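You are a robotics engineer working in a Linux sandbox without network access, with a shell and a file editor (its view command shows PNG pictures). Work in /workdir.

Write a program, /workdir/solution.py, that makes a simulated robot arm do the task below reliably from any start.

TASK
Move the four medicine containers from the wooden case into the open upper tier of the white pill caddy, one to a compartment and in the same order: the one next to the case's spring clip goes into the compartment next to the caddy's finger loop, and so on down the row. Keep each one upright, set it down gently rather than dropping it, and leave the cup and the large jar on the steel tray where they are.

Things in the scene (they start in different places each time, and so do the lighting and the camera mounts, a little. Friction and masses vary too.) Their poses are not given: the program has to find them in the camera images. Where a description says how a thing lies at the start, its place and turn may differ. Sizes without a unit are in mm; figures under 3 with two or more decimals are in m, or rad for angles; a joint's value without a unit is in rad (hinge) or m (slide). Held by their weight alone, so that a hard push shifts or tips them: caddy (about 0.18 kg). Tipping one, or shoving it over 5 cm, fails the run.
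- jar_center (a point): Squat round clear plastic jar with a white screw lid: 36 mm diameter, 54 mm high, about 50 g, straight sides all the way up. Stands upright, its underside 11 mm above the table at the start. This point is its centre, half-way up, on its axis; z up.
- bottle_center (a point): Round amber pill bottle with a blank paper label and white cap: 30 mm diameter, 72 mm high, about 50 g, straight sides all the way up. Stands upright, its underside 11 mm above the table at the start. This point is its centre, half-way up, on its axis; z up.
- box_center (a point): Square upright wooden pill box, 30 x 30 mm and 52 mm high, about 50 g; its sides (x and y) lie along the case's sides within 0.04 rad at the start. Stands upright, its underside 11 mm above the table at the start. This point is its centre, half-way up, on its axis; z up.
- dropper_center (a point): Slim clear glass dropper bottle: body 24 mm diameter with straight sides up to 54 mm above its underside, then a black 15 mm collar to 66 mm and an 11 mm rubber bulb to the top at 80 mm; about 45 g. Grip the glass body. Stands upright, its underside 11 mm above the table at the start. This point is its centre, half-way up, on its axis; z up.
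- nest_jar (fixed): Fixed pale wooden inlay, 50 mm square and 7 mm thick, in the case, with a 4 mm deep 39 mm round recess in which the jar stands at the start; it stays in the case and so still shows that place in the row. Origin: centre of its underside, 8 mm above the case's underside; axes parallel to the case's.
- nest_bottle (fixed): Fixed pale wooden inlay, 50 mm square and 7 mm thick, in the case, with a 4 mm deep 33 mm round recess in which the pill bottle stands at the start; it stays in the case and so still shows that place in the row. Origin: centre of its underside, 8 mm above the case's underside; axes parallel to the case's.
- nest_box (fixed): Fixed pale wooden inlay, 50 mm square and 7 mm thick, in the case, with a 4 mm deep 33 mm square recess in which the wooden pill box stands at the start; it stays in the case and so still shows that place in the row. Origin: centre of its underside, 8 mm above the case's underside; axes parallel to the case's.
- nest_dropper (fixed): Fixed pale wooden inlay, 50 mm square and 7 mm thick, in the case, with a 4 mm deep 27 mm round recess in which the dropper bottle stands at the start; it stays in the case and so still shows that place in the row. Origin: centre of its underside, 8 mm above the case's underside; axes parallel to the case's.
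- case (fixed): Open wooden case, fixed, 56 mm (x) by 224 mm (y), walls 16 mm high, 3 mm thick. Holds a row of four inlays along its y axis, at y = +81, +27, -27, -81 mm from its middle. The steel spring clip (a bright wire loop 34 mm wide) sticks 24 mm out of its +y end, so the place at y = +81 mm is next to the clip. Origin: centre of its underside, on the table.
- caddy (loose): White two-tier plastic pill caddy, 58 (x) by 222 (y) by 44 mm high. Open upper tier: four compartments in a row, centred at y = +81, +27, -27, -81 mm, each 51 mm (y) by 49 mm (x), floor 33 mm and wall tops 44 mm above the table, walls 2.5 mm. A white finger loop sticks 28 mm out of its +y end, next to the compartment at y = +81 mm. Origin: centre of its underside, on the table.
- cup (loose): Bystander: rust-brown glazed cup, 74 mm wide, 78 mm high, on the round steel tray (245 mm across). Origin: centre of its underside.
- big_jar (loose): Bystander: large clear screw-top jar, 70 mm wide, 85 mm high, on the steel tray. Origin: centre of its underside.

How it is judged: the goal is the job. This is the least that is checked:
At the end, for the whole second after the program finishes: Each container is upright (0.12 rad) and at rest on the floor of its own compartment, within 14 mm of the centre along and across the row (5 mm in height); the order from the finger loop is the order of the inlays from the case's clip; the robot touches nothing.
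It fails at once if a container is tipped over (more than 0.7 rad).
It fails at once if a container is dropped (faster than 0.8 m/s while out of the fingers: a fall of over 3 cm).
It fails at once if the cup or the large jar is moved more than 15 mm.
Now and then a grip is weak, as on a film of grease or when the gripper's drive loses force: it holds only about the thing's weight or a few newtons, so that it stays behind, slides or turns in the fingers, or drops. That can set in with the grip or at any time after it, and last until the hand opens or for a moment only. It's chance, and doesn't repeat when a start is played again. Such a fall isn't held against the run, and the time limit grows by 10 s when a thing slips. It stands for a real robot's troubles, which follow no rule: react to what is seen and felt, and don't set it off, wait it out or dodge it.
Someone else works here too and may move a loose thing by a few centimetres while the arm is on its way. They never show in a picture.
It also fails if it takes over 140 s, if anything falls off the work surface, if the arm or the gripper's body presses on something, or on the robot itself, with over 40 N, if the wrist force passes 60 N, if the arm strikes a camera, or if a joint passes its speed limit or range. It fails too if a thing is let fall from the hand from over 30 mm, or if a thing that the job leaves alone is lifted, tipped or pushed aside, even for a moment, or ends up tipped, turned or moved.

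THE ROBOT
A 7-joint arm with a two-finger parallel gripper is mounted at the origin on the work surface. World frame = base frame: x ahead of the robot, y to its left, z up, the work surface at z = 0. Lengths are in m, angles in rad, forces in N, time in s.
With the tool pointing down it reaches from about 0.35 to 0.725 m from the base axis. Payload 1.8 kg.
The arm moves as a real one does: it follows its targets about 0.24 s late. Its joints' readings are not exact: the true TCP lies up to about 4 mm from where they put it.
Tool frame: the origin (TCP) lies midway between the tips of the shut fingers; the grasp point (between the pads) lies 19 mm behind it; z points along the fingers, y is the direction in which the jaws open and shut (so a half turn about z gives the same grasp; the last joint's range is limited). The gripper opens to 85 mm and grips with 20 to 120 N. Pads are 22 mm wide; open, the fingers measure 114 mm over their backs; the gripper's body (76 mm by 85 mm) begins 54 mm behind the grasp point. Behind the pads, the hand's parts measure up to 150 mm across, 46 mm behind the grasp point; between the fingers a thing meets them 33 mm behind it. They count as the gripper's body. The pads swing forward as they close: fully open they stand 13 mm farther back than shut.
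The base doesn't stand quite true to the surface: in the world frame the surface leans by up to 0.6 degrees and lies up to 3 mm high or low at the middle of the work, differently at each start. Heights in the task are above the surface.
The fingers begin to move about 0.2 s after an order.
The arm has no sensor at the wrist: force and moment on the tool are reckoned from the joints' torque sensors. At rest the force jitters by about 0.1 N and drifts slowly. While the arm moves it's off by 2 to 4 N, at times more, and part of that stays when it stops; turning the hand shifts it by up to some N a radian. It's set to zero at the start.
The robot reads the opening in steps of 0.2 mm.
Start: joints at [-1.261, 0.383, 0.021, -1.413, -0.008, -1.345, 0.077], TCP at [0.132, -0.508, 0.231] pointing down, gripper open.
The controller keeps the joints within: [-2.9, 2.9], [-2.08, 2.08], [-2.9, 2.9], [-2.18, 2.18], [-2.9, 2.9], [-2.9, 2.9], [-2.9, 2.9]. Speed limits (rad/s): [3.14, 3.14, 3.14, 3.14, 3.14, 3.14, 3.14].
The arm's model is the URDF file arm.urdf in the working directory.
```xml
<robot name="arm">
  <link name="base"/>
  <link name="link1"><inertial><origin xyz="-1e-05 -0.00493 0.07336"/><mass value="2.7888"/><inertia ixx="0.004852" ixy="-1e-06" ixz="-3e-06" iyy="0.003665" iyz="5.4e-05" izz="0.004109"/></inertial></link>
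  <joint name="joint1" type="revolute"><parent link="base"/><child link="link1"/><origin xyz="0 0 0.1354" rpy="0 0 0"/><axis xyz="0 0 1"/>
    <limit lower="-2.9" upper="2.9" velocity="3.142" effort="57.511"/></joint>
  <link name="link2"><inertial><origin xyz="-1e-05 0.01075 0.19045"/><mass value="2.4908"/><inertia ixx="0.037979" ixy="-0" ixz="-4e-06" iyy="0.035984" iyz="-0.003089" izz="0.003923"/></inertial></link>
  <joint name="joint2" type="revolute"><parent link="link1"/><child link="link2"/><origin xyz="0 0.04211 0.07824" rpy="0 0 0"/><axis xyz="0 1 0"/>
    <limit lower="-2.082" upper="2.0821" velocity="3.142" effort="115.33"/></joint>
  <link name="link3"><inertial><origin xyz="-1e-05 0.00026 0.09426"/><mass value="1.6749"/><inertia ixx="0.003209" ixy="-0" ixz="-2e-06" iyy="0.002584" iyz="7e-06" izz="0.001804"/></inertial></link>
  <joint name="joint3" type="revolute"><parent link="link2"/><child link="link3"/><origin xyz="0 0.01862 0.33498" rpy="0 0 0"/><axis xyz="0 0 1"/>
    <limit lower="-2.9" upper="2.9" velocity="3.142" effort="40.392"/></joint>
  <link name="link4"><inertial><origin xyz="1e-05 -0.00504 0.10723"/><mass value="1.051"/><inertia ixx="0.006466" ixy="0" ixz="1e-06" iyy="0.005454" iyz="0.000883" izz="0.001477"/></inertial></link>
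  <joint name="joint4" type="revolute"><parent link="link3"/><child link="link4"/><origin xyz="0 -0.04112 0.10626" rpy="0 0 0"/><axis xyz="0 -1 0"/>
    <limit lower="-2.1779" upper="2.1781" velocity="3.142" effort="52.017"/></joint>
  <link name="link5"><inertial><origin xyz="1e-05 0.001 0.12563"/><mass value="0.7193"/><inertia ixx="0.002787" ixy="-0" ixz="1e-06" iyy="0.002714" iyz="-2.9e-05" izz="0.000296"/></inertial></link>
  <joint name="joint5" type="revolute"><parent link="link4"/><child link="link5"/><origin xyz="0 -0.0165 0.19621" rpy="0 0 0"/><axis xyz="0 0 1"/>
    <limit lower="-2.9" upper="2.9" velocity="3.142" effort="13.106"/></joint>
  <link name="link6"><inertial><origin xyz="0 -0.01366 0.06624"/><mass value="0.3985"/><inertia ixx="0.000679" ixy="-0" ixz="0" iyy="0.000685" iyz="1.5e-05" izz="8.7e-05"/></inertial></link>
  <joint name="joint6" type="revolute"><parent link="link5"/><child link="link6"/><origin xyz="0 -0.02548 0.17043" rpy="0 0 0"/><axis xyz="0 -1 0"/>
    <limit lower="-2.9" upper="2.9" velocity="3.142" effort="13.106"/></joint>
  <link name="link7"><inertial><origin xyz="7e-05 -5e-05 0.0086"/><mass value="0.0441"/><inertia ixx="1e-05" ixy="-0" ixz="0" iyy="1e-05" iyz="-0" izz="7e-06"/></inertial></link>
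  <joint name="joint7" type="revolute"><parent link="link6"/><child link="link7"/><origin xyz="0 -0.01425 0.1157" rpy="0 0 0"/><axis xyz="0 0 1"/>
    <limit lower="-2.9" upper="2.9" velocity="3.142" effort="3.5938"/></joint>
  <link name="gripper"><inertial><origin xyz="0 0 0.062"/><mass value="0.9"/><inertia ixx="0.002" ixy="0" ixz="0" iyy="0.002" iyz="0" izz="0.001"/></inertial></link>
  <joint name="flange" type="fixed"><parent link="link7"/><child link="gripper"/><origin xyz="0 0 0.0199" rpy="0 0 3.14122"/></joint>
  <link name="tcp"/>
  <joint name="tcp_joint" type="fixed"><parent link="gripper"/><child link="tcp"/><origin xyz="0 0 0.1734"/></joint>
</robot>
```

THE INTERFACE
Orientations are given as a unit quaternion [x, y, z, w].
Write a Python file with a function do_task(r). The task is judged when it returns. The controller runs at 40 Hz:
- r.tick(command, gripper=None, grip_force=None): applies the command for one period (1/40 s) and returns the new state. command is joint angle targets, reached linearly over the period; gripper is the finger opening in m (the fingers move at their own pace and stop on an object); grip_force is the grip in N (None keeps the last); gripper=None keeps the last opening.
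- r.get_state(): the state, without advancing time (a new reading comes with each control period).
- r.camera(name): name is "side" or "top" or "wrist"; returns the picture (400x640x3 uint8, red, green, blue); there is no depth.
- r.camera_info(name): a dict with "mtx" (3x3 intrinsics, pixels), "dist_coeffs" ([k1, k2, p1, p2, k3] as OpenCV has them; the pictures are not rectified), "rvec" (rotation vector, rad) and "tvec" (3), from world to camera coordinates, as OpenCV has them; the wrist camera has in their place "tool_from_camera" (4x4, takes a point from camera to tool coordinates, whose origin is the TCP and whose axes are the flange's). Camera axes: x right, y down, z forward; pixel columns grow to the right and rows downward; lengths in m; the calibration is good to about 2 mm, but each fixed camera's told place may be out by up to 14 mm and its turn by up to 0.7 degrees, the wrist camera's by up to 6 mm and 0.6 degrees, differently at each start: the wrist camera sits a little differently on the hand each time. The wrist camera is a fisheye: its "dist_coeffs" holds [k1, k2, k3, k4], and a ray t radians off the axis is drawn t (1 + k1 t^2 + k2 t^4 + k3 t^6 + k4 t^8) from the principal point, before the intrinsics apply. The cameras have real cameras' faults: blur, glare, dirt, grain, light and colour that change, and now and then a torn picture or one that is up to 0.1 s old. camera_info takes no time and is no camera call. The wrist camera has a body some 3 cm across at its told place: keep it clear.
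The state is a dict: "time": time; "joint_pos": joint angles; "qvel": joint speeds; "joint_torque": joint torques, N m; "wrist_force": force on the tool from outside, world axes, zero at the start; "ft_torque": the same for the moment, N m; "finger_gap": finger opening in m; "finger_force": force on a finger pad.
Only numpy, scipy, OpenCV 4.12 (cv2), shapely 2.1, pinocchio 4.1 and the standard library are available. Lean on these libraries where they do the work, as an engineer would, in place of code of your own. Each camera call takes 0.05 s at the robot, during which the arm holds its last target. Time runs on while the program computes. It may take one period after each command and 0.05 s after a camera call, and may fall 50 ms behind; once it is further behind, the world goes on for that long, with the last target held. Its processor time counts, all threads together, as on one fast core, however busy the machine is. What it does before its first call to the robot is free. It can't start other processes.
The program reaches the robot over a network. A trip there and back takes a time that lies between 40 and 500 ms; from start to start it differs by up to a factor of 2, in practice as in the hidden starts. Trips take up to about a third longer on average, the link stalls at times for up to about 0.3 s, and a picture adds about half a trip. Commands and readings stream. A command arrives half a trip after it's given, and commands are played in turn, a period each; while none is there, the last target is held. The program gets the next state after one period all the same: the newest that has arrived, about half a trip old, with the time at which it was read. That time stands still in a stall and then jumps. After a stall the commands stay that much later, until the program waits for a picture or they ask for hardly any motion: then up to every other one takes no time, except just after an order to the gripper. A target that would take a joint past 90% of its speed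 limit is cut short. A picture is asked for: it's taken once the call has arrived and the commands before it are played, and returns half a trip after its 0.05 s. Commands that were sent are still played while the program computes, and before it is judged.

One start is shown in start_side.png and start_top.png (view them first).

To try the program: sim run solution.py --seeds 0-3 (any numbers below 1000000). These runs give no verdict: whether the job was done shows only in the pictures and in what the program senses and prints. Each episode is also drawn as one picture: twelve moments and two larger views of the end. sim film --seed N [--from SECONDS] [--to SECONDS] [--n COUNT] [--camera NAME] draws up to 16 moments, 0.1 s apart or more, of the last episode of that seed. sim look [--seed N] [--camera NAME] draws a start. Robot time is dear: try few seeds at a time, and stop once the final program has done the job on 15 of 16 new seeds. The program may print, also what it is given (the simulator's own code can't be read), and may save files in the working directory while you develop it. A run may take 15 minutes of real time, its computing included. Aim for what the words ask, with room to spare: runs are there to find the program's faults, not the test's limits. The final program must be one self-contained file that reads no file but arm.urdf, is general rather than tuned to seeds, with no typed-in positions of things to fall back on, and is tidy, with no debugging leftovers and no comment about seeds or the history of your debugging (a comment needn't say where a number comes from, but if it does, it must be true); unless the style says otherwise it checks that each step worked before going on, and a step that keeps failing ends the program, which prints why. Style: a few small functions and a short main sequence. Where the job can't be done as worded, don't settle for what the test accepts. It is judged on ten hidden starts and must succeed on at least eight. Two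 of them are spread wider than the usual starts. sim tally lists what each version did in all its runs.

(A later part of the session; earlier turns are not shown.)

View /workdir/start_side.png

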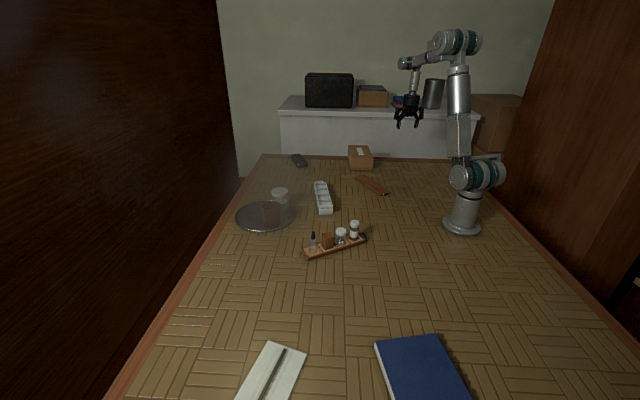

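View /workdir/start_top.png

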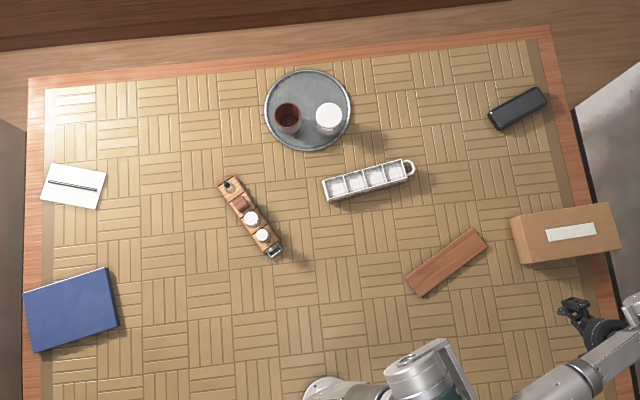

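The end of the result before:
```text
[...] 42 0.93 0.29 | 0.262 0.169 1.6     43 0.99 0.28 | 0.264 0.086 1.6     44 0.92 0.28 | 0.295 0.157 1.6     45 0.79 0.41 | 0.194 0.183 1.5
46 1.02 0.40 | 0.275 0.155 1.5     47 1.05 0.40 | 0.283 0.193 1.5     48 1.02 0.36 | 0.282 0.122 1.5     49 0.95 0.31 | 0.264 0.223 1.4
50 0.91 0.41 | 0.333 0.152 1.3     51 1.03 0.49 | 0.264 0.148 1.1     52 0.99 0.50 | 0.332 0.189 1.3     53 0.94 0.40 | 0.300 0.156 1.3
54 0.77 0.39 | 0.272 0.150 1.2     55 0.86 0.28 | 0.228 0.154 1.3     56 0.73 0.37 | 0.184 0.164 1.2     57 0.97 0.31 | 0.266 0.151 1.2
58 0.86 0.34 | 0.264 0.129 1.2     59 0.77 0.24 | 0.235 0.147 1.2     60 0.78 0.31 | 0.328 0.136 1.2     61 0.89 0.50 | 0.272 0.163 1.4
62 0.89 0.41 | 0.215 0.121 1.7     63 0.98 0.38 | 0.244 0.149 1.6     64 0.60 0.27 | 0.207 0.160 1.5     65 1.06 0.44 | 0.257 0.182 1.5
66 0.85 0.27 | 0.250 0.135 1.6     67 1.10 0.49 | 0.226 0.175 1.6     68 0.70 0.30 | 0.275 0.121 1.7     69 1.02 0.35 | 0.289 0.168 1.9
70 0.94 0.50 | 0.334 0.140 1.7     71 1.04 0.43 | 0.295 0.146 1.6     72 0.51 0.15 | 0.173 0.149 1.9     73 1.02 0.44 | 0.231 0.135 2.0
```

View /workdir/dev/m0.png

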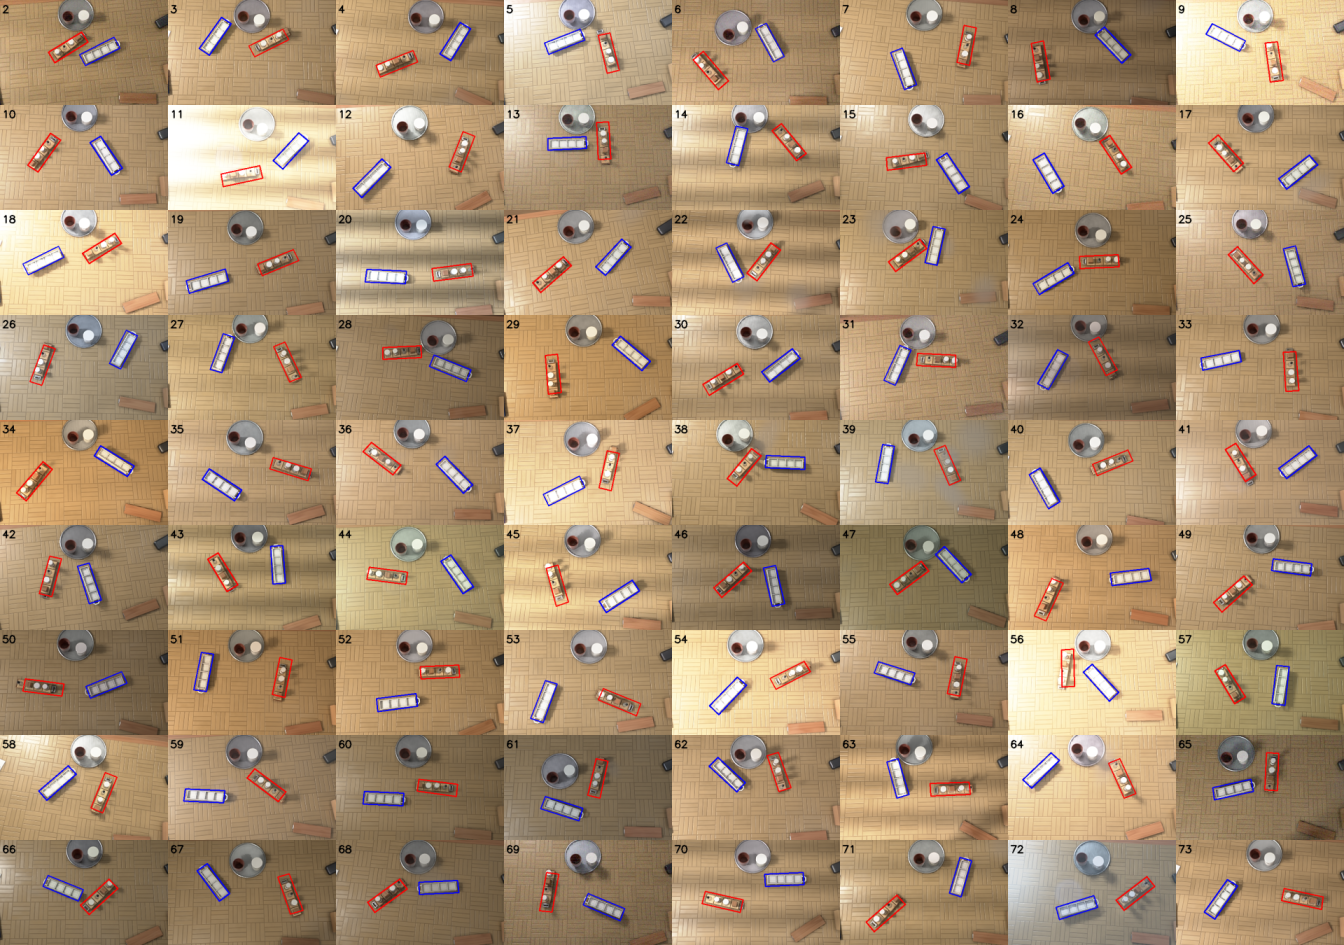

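```bash
cd /workdir; cat > solution.py <<'E'
"""Move four medicine containers from their case into a pill caddy, keeping their order."""
from collections import namedtuple
from itertools import permutations

import cv2
import numpy as np
import pinocchio as pin
from scipy.optimize import least_squares
from scipy.spatial.transform import Rotation

cv2.setNumThreads(1)

RATE = 40
SLOTS = np.array([0.081, 0.027, -0.027, -0.081])
TRAVEL_Z = 0.17


class Failure(Exception):
    """A step that could not be done."""


# ---------------------------------------------------------------- geometry

def frame(xyz, rotvec=(0, 0, 0)):
    return pin.SE3(pin.exp3(np.array(rotvec, float)), np.array(xyz, float)).homogeneous


def apply(pose, points):
    return np.asarray(points) @ pose[:3, :3].T + pose[:3, 3]


def heading(pose):
    return np.arctan2(pose[1, 0], pose[0, 0])


def rectangle(y, width, length, z, sign):
    """Edge points (x, y, z, nx, ny, nz); n leads from bright to dark, outward if sign is 1."""
    edges = []
    for s in (-1, 1):
        edges += [(s * width / 2, y + t, z, s * sign, 0, 0)
                  for t in np.arange(0.003, length - 0.002, 0.003) - length / 2]
        edges += [(t, y + s * length / 2, z, 0, s * sign, 0)
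                  for t in np.arange(0.003, width - 0.002, 0.003) - width / 2]
    return np.array(edges)


Row = namedtuple("Row", "name edges channel")
CASE = Row("case", np.vstack([rectangle(y, 0.05, 0.05, 0.015, 1) for y in SLOTS]), 1)
CADDY = Row("caddy", np.vstack([rectangle(y, 0.049, 0.0515, 0.044, -1) for y in SLOTS]
                               + [rectangle(0, 0.054, 0.2185, 0.044, 1)]), 2)


# ---------------------------------------------------------------- arm

class Arm:
    """Moves the downward-pointing hand. A place is (radius, bearing, z, twist from radial)."""

    def __init__(self, robot):
        self.model = pin.buildModelFromUrdf("arm.urdf")
        self.data = self.model.createData()
        self.tcp = self.model.getFrameId("tcp")
        self.robot = robot
        self.state = robot.get_state()
        self.q = np.array(self.state["joint_pos"])
        tool = self.tool()
        self.place = self.polar(tool[:3, 3], heading(tool))

    @staticmethod
    def polar(xyz, yaw):
        bearing = np.arctan2(xyz[1], xyz[0])
        twist = (yaw - bearing + np.pi / 2) % np.pi - np.pi / 2
        return np.array([np.hypot(xyz[0], xyz[1]), bearing, xyz[2], twist])

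    def tool(self, q=None):
        q = np.array(self.state["joint_pos"]) if q is None else q
        pin.framesForwardKinematics(self.model, self.data, q)
        return self.data.oMf[self.tcp].homogeneous

    def step(self, place):
        radius, bearing, z, twist = place
        goal = frame([radius * np.cos(bearing), radius * np.sin(bearing), z],
                     [0, 0, bearing + twist]) @ frame([0, 0, 0], [np.pi, 0, 0])
        for _ in range(3):
            tool = self.tool(self.q)
            error = np.r_[goal[:3, 3] - tool[:3, 3], pin.log3(goal[:3, :3] @ tool[:3, :3].T)]
            jac = pin.computeFrameJacobian(self.model, self.data, self.q, self.tcp,
                                           pin.LOCAL_WORLD_ALIGNED)
            jac[:, 2] = 0
            self.q = self.q + jac.T @ np.linalg.solve(jac @ jac.T + 1e-5 * np.eye(6), error)
        self.place = np.array(place)
        self.state = self.robot.tick(self.q)

    def glide(self, place):
        start, way = self.place, place - self.place
        seconds = 0.45 + np.max(np.abs(way) / [0.25, 0.8, 0.2, 1.5])
        for u in np.linspace(0, 1, int(seconds * RATE))[1:]:
            self.step(start + way * u ** 3 * (10 - 15 * u + 6 * u * u))

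    def settle(self):
        for _ in range(3 * RATE):
            if np.abs(self.state["joint_pos"] - self.q).max() < 0.002:
                return
            self.step(self.place)


# ---------------------------------------------------------------- vision

View = namedtuple("View", "image tool")


def log_image(picture, blur):
    return np.log(cv2.GaussianBlur(picture.astype(np.float32), (0, 0), blur) + 10)


def sample(image, pixels):
    return cv2.remap(image, pixels.astype(np.float32), None, cv2.INTER_LINEAR,
                     borderMode=cv2.BORDER_REPLICATE)


def best_strips(feature, grid):
    """Row poses, best first, where a feature is high in all four slots and low beside them."""
    u, v = np.meshgrid(*[np.arange(-26, 27) * (grid[0, 1, 0] - grid[0, 0, 0])] * 2)
    angles, scores = np.radians(np.arange(0, 180, 6)), []
    for a in angles:
        x, y = u * np.cos(a) + v * np.sin(a), v * np.cos(a) - u * np.sin(a)
        masks = ([(abs(x) < 0.028) & (abs(y - s) < 0.03) for s in SLOTS]
                 + [(abs(x - s) < 0.01) & (abs(y) < 0.11) for s in (-0.052, 0.052)])
        means = np.array([cv2.filter2D(feature, -1, m / m.sum()) for m in masks])
        scores.append(means[:4].min(0) + means[:4].mean(0) - means[4:].max(0) - means[4:].mean(0))
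    best, turn = np.max(scores, 0), angles[np.argmax(scores, 0)]
    radius = np.hypot(grid[..., 0], grid[..., 1])
    best[(radius < 0.33) | (radius > 0.75) | (abs(grid[..., 1]) > 0.47)] = -np.inf
    poses = []
    for _ in range(3):
        i = np.unravel_index(best.argmax(), best.shape)
        poses.append(frame([*grid[i][:2], 0], [0, 0, turn[i]]))
        best[np.linalg.norm(grid - grid[i], axis=2) < 0.1] = -np.inf
    return poses


def overview(robot):
    """Rough poses from overhead: the caddy is a white strip, the case a strip rich in contrast."""
    info, image = robot.camera_info("top"), log_image(robot.camera("top"), 1)
    x, y = np.meshgrid(np.arange(0.15, 0.9, 0.005), np.arange(-0.6, 0.6, 0.005))
    grid = np.dstack([x, y, np.full_like(x, 0.03)])
    pixels = cv2.projectPoints(grid.reshape(-1, 3), *(np.array(info[k], float) for k in (
        "rvec", "tvec", "mtx", "dist_coeffs")))[0].reshape(*x.shape, 2)
    caddies = best_strips(sample(2 * image[..., 2] - image[..., 0], pixels), grid)
    contrast = cv2.morphologyEx(image, cv2.MORPH_GRADIENT, np.ones((5, 5))).mean(2)
    contrast = sample(np.sqrt(contrast), pixels)
    local = abs(apply(np.linalg.inv(caddies[0]), grid))
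    contrast[(local[..., 0] < 0.05) & (local[..., 1] < 0.135)] = np.median(contrast)
    return caddies, best_strips(contrast, grid)
E
cat > dev/rec.py <<'E'
import pickle, numpy as np
class Rec:
    def __init__(s,r): s.r=r; s.pics=[]; s.log=[]; s.st=None
    def get_state(s): return s.r.get_state()
    def camera_info(s,n): return s.r.camera_info(n)
    def tick(s,q,gripper=None,grip_force=None):
        st=s.r.tick(q,gripper,grip_force); s.log.append((np.array(q),gripper,st)); return st
    def camera(s,n):
        im=s.r.camera(n); s.pics.append((n,im,s.r.camera_info(n),s.r.get_state())); return im
    def save(s,tag,extra=None):
        import hashlib
        h=hashlib.md5(np.array(s.r.camera_info('top')['tvec']).tobytes()).hexdigest()[:4]
        pickle.dump((s.log,s.pics,extra),open(f'data/{tag}_{h}.pkl','wb')); print('saved',tag,h)
E
cat solution.py dev/rec.py > dev/p2.py; cat >> dev/p2.py <<'E'
def do_task(r):
    r=Rec(r); arm=Arm(r); cad,case=overview(r); print(r.get_state()['time'])
    def snap(p): arm.glide(p); arm.settle(); r.camera('wrist')
    p=arm.polar(cad[0][:3,3]+[0,0,TRAVEL_Z],heading(cad[0])); snap(p)
    p=arm.polar(case[0][:3,3]+[0,0,TRAVEL_Z],heading(case[0])); s=np.sign(p[3])
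    for d in(0,1.57,2.7): snap(p-[0,0,0,s*d])
    r.save('sv',(cad,case))
E
sim run dev/p2.py --seeds 9,11,39,47,56,65,2,23 2>&1 | grep -v drawn
```

```text
seed 9: ran (11.35 s, 0.61 s of it while the program computed)
  peaks (forces smoothed over 0.04 s; joint_speed as a share of its limit): {'wrist_N': 1.78, 'joint_speed': 0.62}; upsets: ['caddy was moved 22 mm at 3.0 s']
  printed:
    0.7583
    saved sv 3315
seed 11: ran (11.02 s, 0.53 s of it while the program computed)
  peaks (forces smoothed over 0.04 s; joint_speed as a share of its limit): {'wrist_N': 1.78, 'joint_speed': 0.62}
  printed:
    0.7167
    saved sv 23c1
seed 39: ran (11.52 s, 0.53 s of it while the program computed)
  peaks (forces smoothed over 0.04 s; joint_speed as a share of its limit): {'wrist_N': 1.42, 'joint_speed': 0.68}
  printed:
    0.675
    saved sv ddd4
seed 47: ran (10.45 s, 0.57 s of it while the program computed)
  peaks (forces smoothed over 0.04 s; joint_speed as a share of its limit): {'wrist_N': 1.99, 'joint_speed': 0.62}
  printed:
    0.7333
    saved sv 71fa
seed 56: ran (10.98 s, 0.56 s of it while the program computed)
  peaks (forces smoothed over 0.04 s; joint_speed as a share of its limit): {'wrist_N': 1.58, 'joint_speed': 0.66}
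  printed:
    0.7167
    saved sv a403
seed 65: ran (11.6 s, 0.53 s of it while the program computed)
  peaks (forces smoothed over 0.04 s; joint_speed as a share of its limit): {'wrist_N': 1.6, 'joint_speed': 0.62}; upsets: ['caddy was moved 23 mm at 2.9 s']
  printed:
    0.7083
    saved sv 63fa
seed 2: ran (10.11 s, 0.62 s of it while the program computed)
  peaks (forces smoothed over 0.04 s; joint_speed as a share of its limit): {'wrist_N': 2.28, 'joint_speed': 0.62}; upsets: ['caddy was moved 19 mm at 2.4 s']
  printed:
    0.7583
    saved sv 55c1
seed 23: ran (10.92 s, 0.52 s of it while the program computed)
  peaks (forces smoothed over 0.04 s; joint_speed as a share of its limit): {'wrist_N': 1.8, 'joint_speed': 0.62}; upsets: ['caddy was moved 27 mm at 2.1 s']
  printed:
    0.6667
    saved sv 9fa1
8 run
```

```bash
cd /workdir; python3 -c "
import pickle,cv2,numpy as np,glob
rows=[]
for f in sorted(glob.glob('data/sv_*')):
    log,pics,ex=pickle.load(open(f,'rb')); print(f)
    rows.append(np.hstack([cv2.resize(p[1][...,::-1],None,fx=.65,fy=.65,interpolation=cv2.INTER_AREA) for p in pics[1:]]))
cv2.imwrite('dev/m0.png',np.vstack(rows))"
```

View /workdir/dev/m0.png

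```text
data/sv_23c1.pkl
data/sv_3315.pkl
data/sv_55c1.pkl
data/sv_63fa.pkl
data/sv_71fa.pkl
data/sv_9fa1.pkl
data/sv_a403.pkl
data/sv_ddd4.pkl
```

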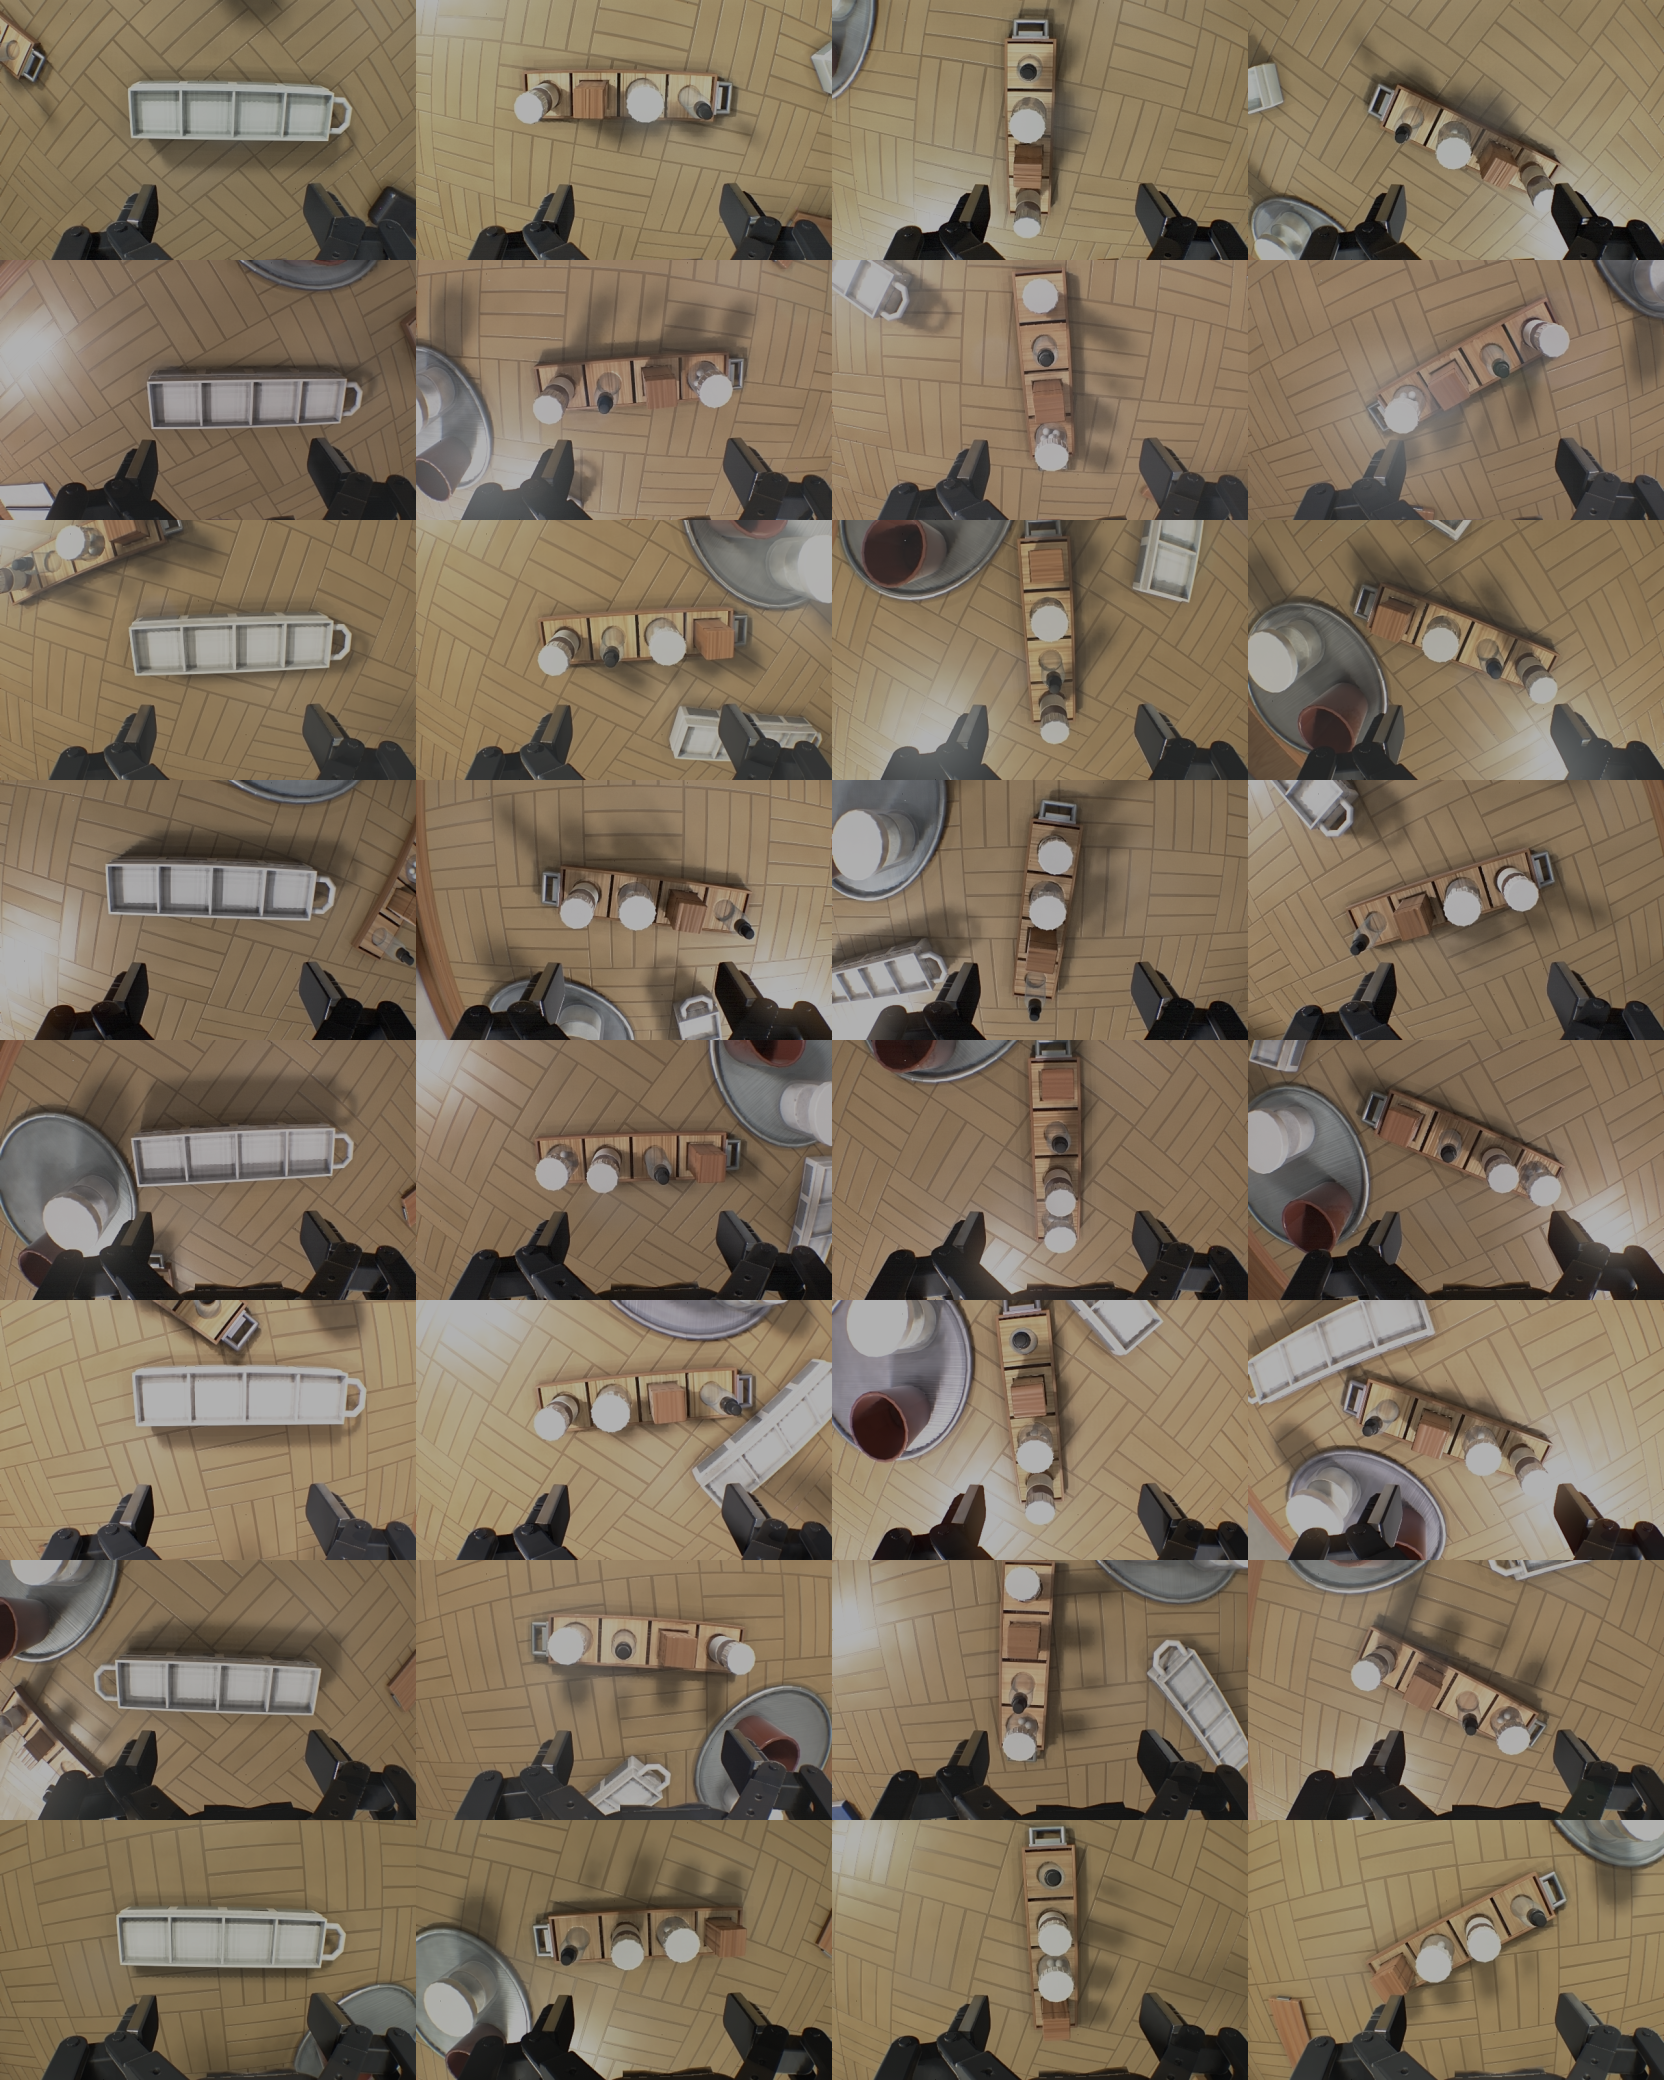

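```bash
cd /workdir; cat > dev/eye.py <<'E'

def circle(radius, z, sign):
    a = np.linspace(0, 2 * np.pi, 40, endpoint=False)
    ring = np.c_[np.cos(a), np.sin(a), 0 * a]
    return np.c_[radius * ring + [0, 0, z], sign * ring]


Container = namedtuple("Container", "name width height hold top")
CONTAINERS = [Container("jar", 0.036, 0.054, 0.020, circle(0.018, 0.054, 1)),
              Container("bottle", 0.030, 0.072, 0.031, circle(0.015, 0.072, 1)),
              Container("box", 0.030, 0.052, 0.020, rectangle(0, 0.03, 0.03, 0.052, -1)),
              Container("dropper", 0.024, 0.080, 0.037, circle(0.0075, 0.066, -1))]


class Eye:
    """The wrist camera: fits edge models to its pictures."""

    def __init__(self, info):
        self.mtx, self.dist = np.array(info["mtx"], float), np.array(info["dist_coeffs"], float)
        self.mount = np.array(info["tool_from_camera"], float)

    def project(self, view, points, mount=None):
        camera = view.tool @ (self.mount if mount is None else mount)
        local = apply(np.linalg.inv(camera), points)
        pixels = cv2.fisheye.distortPoints((local[..., :2] / local[..., 2:]).reshape(1, -1, 2),
                                           self.mtx, self.dist)
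        return pixels.reshape(*local.shape[:-1], 2)

    def search(self, view, row, guess, reach=0.06, turn=0.3, cell=0.0015):
        """The pose near a guess at which the row's edges best match the picture's gradients."""
        half = np.array([0.07, 0.125]) // cell
        x, y = np.meshgrid(*[np.arange(-n, n + 1) * cell for n in half + reach // cell])
        pixels = self.project(view, apply(guess, np.dstack([x, y, 0 * x + row.edges[0, 2]])))
        flat = cv2.GaussianBlur(sample(view.image[..., row.channel], pixels), (0, 0), 0.7)
        slope = np.dstack(np.gradient(flat)[::-1])
        slope /= np.linalg.norm(slope, axis=2, keepdims=True) + 0.06
        best = []
        for a in np.arange(-turn, turn, 0.02):
            spin = frame([0, 0, 0], [0, 0, a])
            cols, rows = np.rint(apply(spin, row.edges[:, :3])[:, :2] / cell + half).astype(int).T
            template = np.zeros((*(2 * half[::-1].astype(int) + 1), 2), np.float32)
            template[rows, cols] = -apply(spin, row.edges[:, 3:])[:, :2]
            _, score, _, at = cv2.minMaxLoc(cv2.matchTemplate(slope, template, cv2.TM_CCORR))
            best.append((score, *((np.array(at) - reach // cell) * cell), a))
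        _, dx, dy, a = max(best)
        return guess @ frame([dx, dy, 0], [0, 0, a])

    def trace(self, view, edges, channel, pose, reach):
        """Per edge point: the strongest step along its normal, as pixel, normal, contrast, miss."""
        at = self.project(view, apply(pose, edges[:, :3]))
        normal = self.project(view, apply(pose, edges[:, :3] + 0.001 * edges[:, 3:])) - at
        normal /= np.linalg.norm(normal, axis=1, keepdims=True)
        shifts = np.arange(-reach - 1, reach + 1.1, 0.25)
        profile = sample(view.image[..., channel], at[:, None] + shifts[:, None] * normal[:, None])
        drop = profile[:, :-8] - profile[:, 8:]
        peak = np.maximum(drop - 0.7 * drop.max(1, keepdims=True), 0) + 1e-9
        peak *= abs(np.arange(drop.shape[1]) - drop.argmax(1)[:, None]) < 8
        miss = peak @ shifts[4:-4] / peak.sum(1)
        seen = np.all((at > 8) & (at < [632, 392]), axis=1)
        return at + miss[:, None] * normal, normal, np.where(seen, drop.max(1), np.nan), miss

    def fit(self, views, row, pose, slack, mount_slack=(1e-6, 1e-6), reaches=(5, 3, 2)):
        """Refines a row's pose, and optionally the camera's mount; gives the share of edges met."""
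        scale = np.r_[slack, np.repeat(mount_slack, 3)]
        start, mount, x = pose, self.mount, np.zeros(12)

        def moved(x):
            d = x * scale
            return start @ frame(d[:3], d[3:6]), mount @ frame(d[6:9], d[9:])

        def misses(x):
            pose, mount = moved(x)
            points = apply(pose, row.edges[:, :3])
            errors = np.concatenate([
                ((self.project(view, points, mount) - at) * normal).sum(1)[contrast > 0.04]
                for view, (at, normal, contrast, _) in zip(views, traces)])
            return np.r_[np.sign(errors) * np.sqrt(np.log1p((errors / 0.7) ** 2)) / 3, x]

        for reach in reaches:
            traces = [self.trace(view, row.edges, row.channel, pose, reach) for view in views]
            x = least_squares(misses, x, method="lm", max_nfev=80, ftol=1e-4).x
            pose, self.mount = moved(x)
        _, _, contrast, miss = (np.concatenate(part) for part in zip(
            *[self.trace(view, row.edges, row.channel, pose, 4) for view in views]))
        return pose, np.sum((contrast > 0.04) & (abs(miss) < 1.2)) / np.isfinite(contrast).sum()

    def colours(self, view, pose, points):
        return sample(view.image, self.project(view, apply(pose, points))[None])[0]
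E
cat > dev/t1.py <<'E'
import sys,glob,pickle,time
exec(open('solution.py').read());exec(open('dev/eye.py').read())
np.set_printoptions(precision=2,suppress=True,linewidth=200)
M=pin.buildModelFromUrdf('arm.urdf'); D=M.createData(); F=M.getFrameId('tcp')
def fk(q):
    pin.framesForwardKinematics(M,D,np.asarray(q)); return D.oMf[F].homogeneous.copy()
def draw(im,eye,v,E,pose,c=(255,0,0),k=2):
    for p in eye.project(v,apply(pose,E[:,:3])): cv2.circle(im,tuple(np.rint((p+.5)*k-.5).astype(int)),1,c,-1)
FREE=[.01,.01,.006,.006,.006,.05]
rows=[];res=[]
for f in sorted(glob.glob('data/sv_*')):
    log,pics,(cad,case)=pickle.load(open(f,'rb'));pics=pics[1:]
    eye=Eye(pics[0][2]); m0=eye.mount; V=[View(log_image(p[1],.8),fk(p[3]['joint_pos'])) for p in pics]
    t=time.process_time()
    c=eye.search(V[1],CASE,case[0]);t1=time.process_time()-t; c,q0=eye.fit(V[1:2],CASE,c,FREE)
    for n in(2,3):
        cs=[eye.fit([v],CASE,eye.search(v,CASE,c,.02,.05),FREE)[0] for v in V[1:]]
        break
    t=time.process_time()
    c,q=eye.fit(V[1:],CASE,c,FREE,(.004,.007),(16,10,5,3,2));t2=time.process_time()-t
    d=np.linalg.inv(m0)@eye.mount
    print(f,'q %.2f %.2f'%(q0,q),'mount',d[:3,3]*1e3,np.degrees(pin.log3(d[:3,:3])),'z',c[2,3]*1e3,'t %.2f %.2f'%(t1,t2))
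    for v,c0 in zip(V[1:],cs):
        c1,q1=eye.fit([v],CASE,c,FREE); print('   ',(c0-c)[:3,3]*1e3,(c1-c)[:3,3]*1e3,'%.2f'%q1)
    k=eye.search(V[0],CADDY,cad[0]);k,q=eye.fit(V[:1],CADDY,k,FREE);print('   caddy q %.2f'%q,k[:3,3]*1e3,(k-cad[0])[:2,3]*1e3)
    ims=[cv2.resize(p[1],None,fx=2,fy=2) for p in pics]
    draw(ims[0],eye,V[0],CADDY.edges,k);draw(ims[1],eye,V[1],CASE.edges,c,(0,0,255))
    rows.append(np.hstack([i[170:520,280:1150] for i in ims[:2]])[...,::-1]); res.append((eye,V,c,k))
cv2.imwrite('dev/m0.png',np.vstack(rows[:6]))
E
python3 dev/t1.py
```

View /workdir/dev/m0.png

```text
data/sv_23c1.pkl q 0.69 0.66 mount [-1.7  -3.78 -1.39] [ 0.12 -0.18 -0.04] z -3.076407629120738 t 0.14 0.12
    [-3.96 -3.48  0.33] [0.04 0.15 0.37] 0.69
    [-3.61  3.82 -0.94] [ 0.01 -0.19 -0.97] 0.67
    [ 2.27  5.09 -0.14] [ 0.18  0.08 -0.26] 0.61
   caddy q 0.62 [ 596.43 -268.59   -1.9 ] [16.43  1.41]
data/sv_3315.pkl q 0.46 0.58 mount [-1.74  0.75  0.03] [-0.2  -0.11 -0.  ] z 3.7407078500657844 t 0.14 0.14
    [-1.85 -4.39  0.59] [ 0.04 -0.74  1.07] 0.45
    [ 2.01 -1.97 -1.07] [ 0.01  0.18 -0.93] 0.51
    [ 2.9   0.72 -0.99] [ 0.09 -0.18 -0.64] 0.62
   caddy q 0.91 [623.06 179.74   1.65] [-36.94 -15.26]
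data/sv_55c1.pkl q 0.65 0.68 mount [-0.89 -3.45 -1.3 ] [ 0.11 -0.08 -0.02] z 1.4124924434272712 t 0.14 0.14
    [-2.99 -3.1   0.52] [0.02 0.18 0.51] 0.65
    [-3.29  2.99 -0.  ] [-0.01 -0.04 -0.05] 0.72
    [ 1.38  4.33 -0.28] [ 0.06  0.05 -0.27] 0.68
   caddy q 0.85 [ 543.06 -144.05   -0.2 ] [  3.06 -14.05]
data/sv_63fa.pkl q 0.45 0.55 mount [3.88 0.98 0.11] [-0.16 -0.14 -0.1 ] z 4.537368838018529 t 0.13 0.19
    [ 3.1  -1.92  0.38] [-0.06 -0.43  0.85] 0.54
    [ 1.39  3.38 -1.59] [-0.35  0.28 -0.86] 0.57
    [-1.14  2.55 -1.03] [ 0.86 -0.31 -0.51] 0.60
   caddy q 0.83 [518.24 158.98   3.59] [8.24 8.98]
data/sv_71fa.pkl q 0.60 0.59 mount [0.16 0.84 0.15] [-0.16 -0.1  -0.03] z -4.1578903425131415 t 0.13 0.10
    [ 1.6   0.66 -0.03] [0.01 0.02 0.18] 0.62
    [ 0.77 -1.7  -1.19] [ 0.11 -0.1  -0.99] 0.60
    [-2.46 -2.14  0.93] [-0.22 -0.07  0.53] 0.53
   caddy q 0.94 [ 597.99 -209.46   -2.89] [-12.01 -14.46]
data/sv_9fa1.pkl q 0.65 0.48 mount [-1.71 -0.22  0.64] [0.1  0.06 0.03] z 9.80102549715197 t 0.13 0.12
    [ 0.56 -1.6  -0.22] [ 0.22 -0.15 -0.83] 0.68
    [-1.69  0.47  1.73] [-0.92  0.15  0.61] 0.54
    [ 1.31  2.77 -0.05] [ 0.13 -0.21 -0.32] 0.55
   caddy q 0.22 [647.92 -85.52   3.32] [32.92 19.48]
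data/sv_a403.pkl q 0.68 0.66 mount [-1.2   2.49  0.93] [-0.33 -0.11 -0.01] z 0.15900312146393983 t 0.13 0.13
    [ 2.28  4.08 -0.31] [ 0.05 -0.08 -0.33] 0.68
    [ 3.99 -1.55 -2.09] [-0.15  0.7  -1.8 ] 0.64
    [-0.57 -5.87  0.07] [-0.3  -1.16  0.5 ] 0.60
   caddy q 0.88 [520.83 -90.47   0.34] [-4.17  9.53]
data/sv_ddd4.pkl q 0.51 0.54 mount [-1.69  1.11  0.18] [-0.17  0.07  0.06] z 1.786863112734417 t 0.14 0.16
    [-0.15 -2.36  0.5 ] [ 0.39 -0.07  0.92] 0.58
    [ 1.91 -0.89 -1.61] [-0.31 -0.28 -0.76] 0.50
    [1.78 2.12 0.12] [0.19 0.33 0.49] 0.63
   caddy q 0.98 [586.66 214.97   5.08] [ 1.66 -0.03]
```

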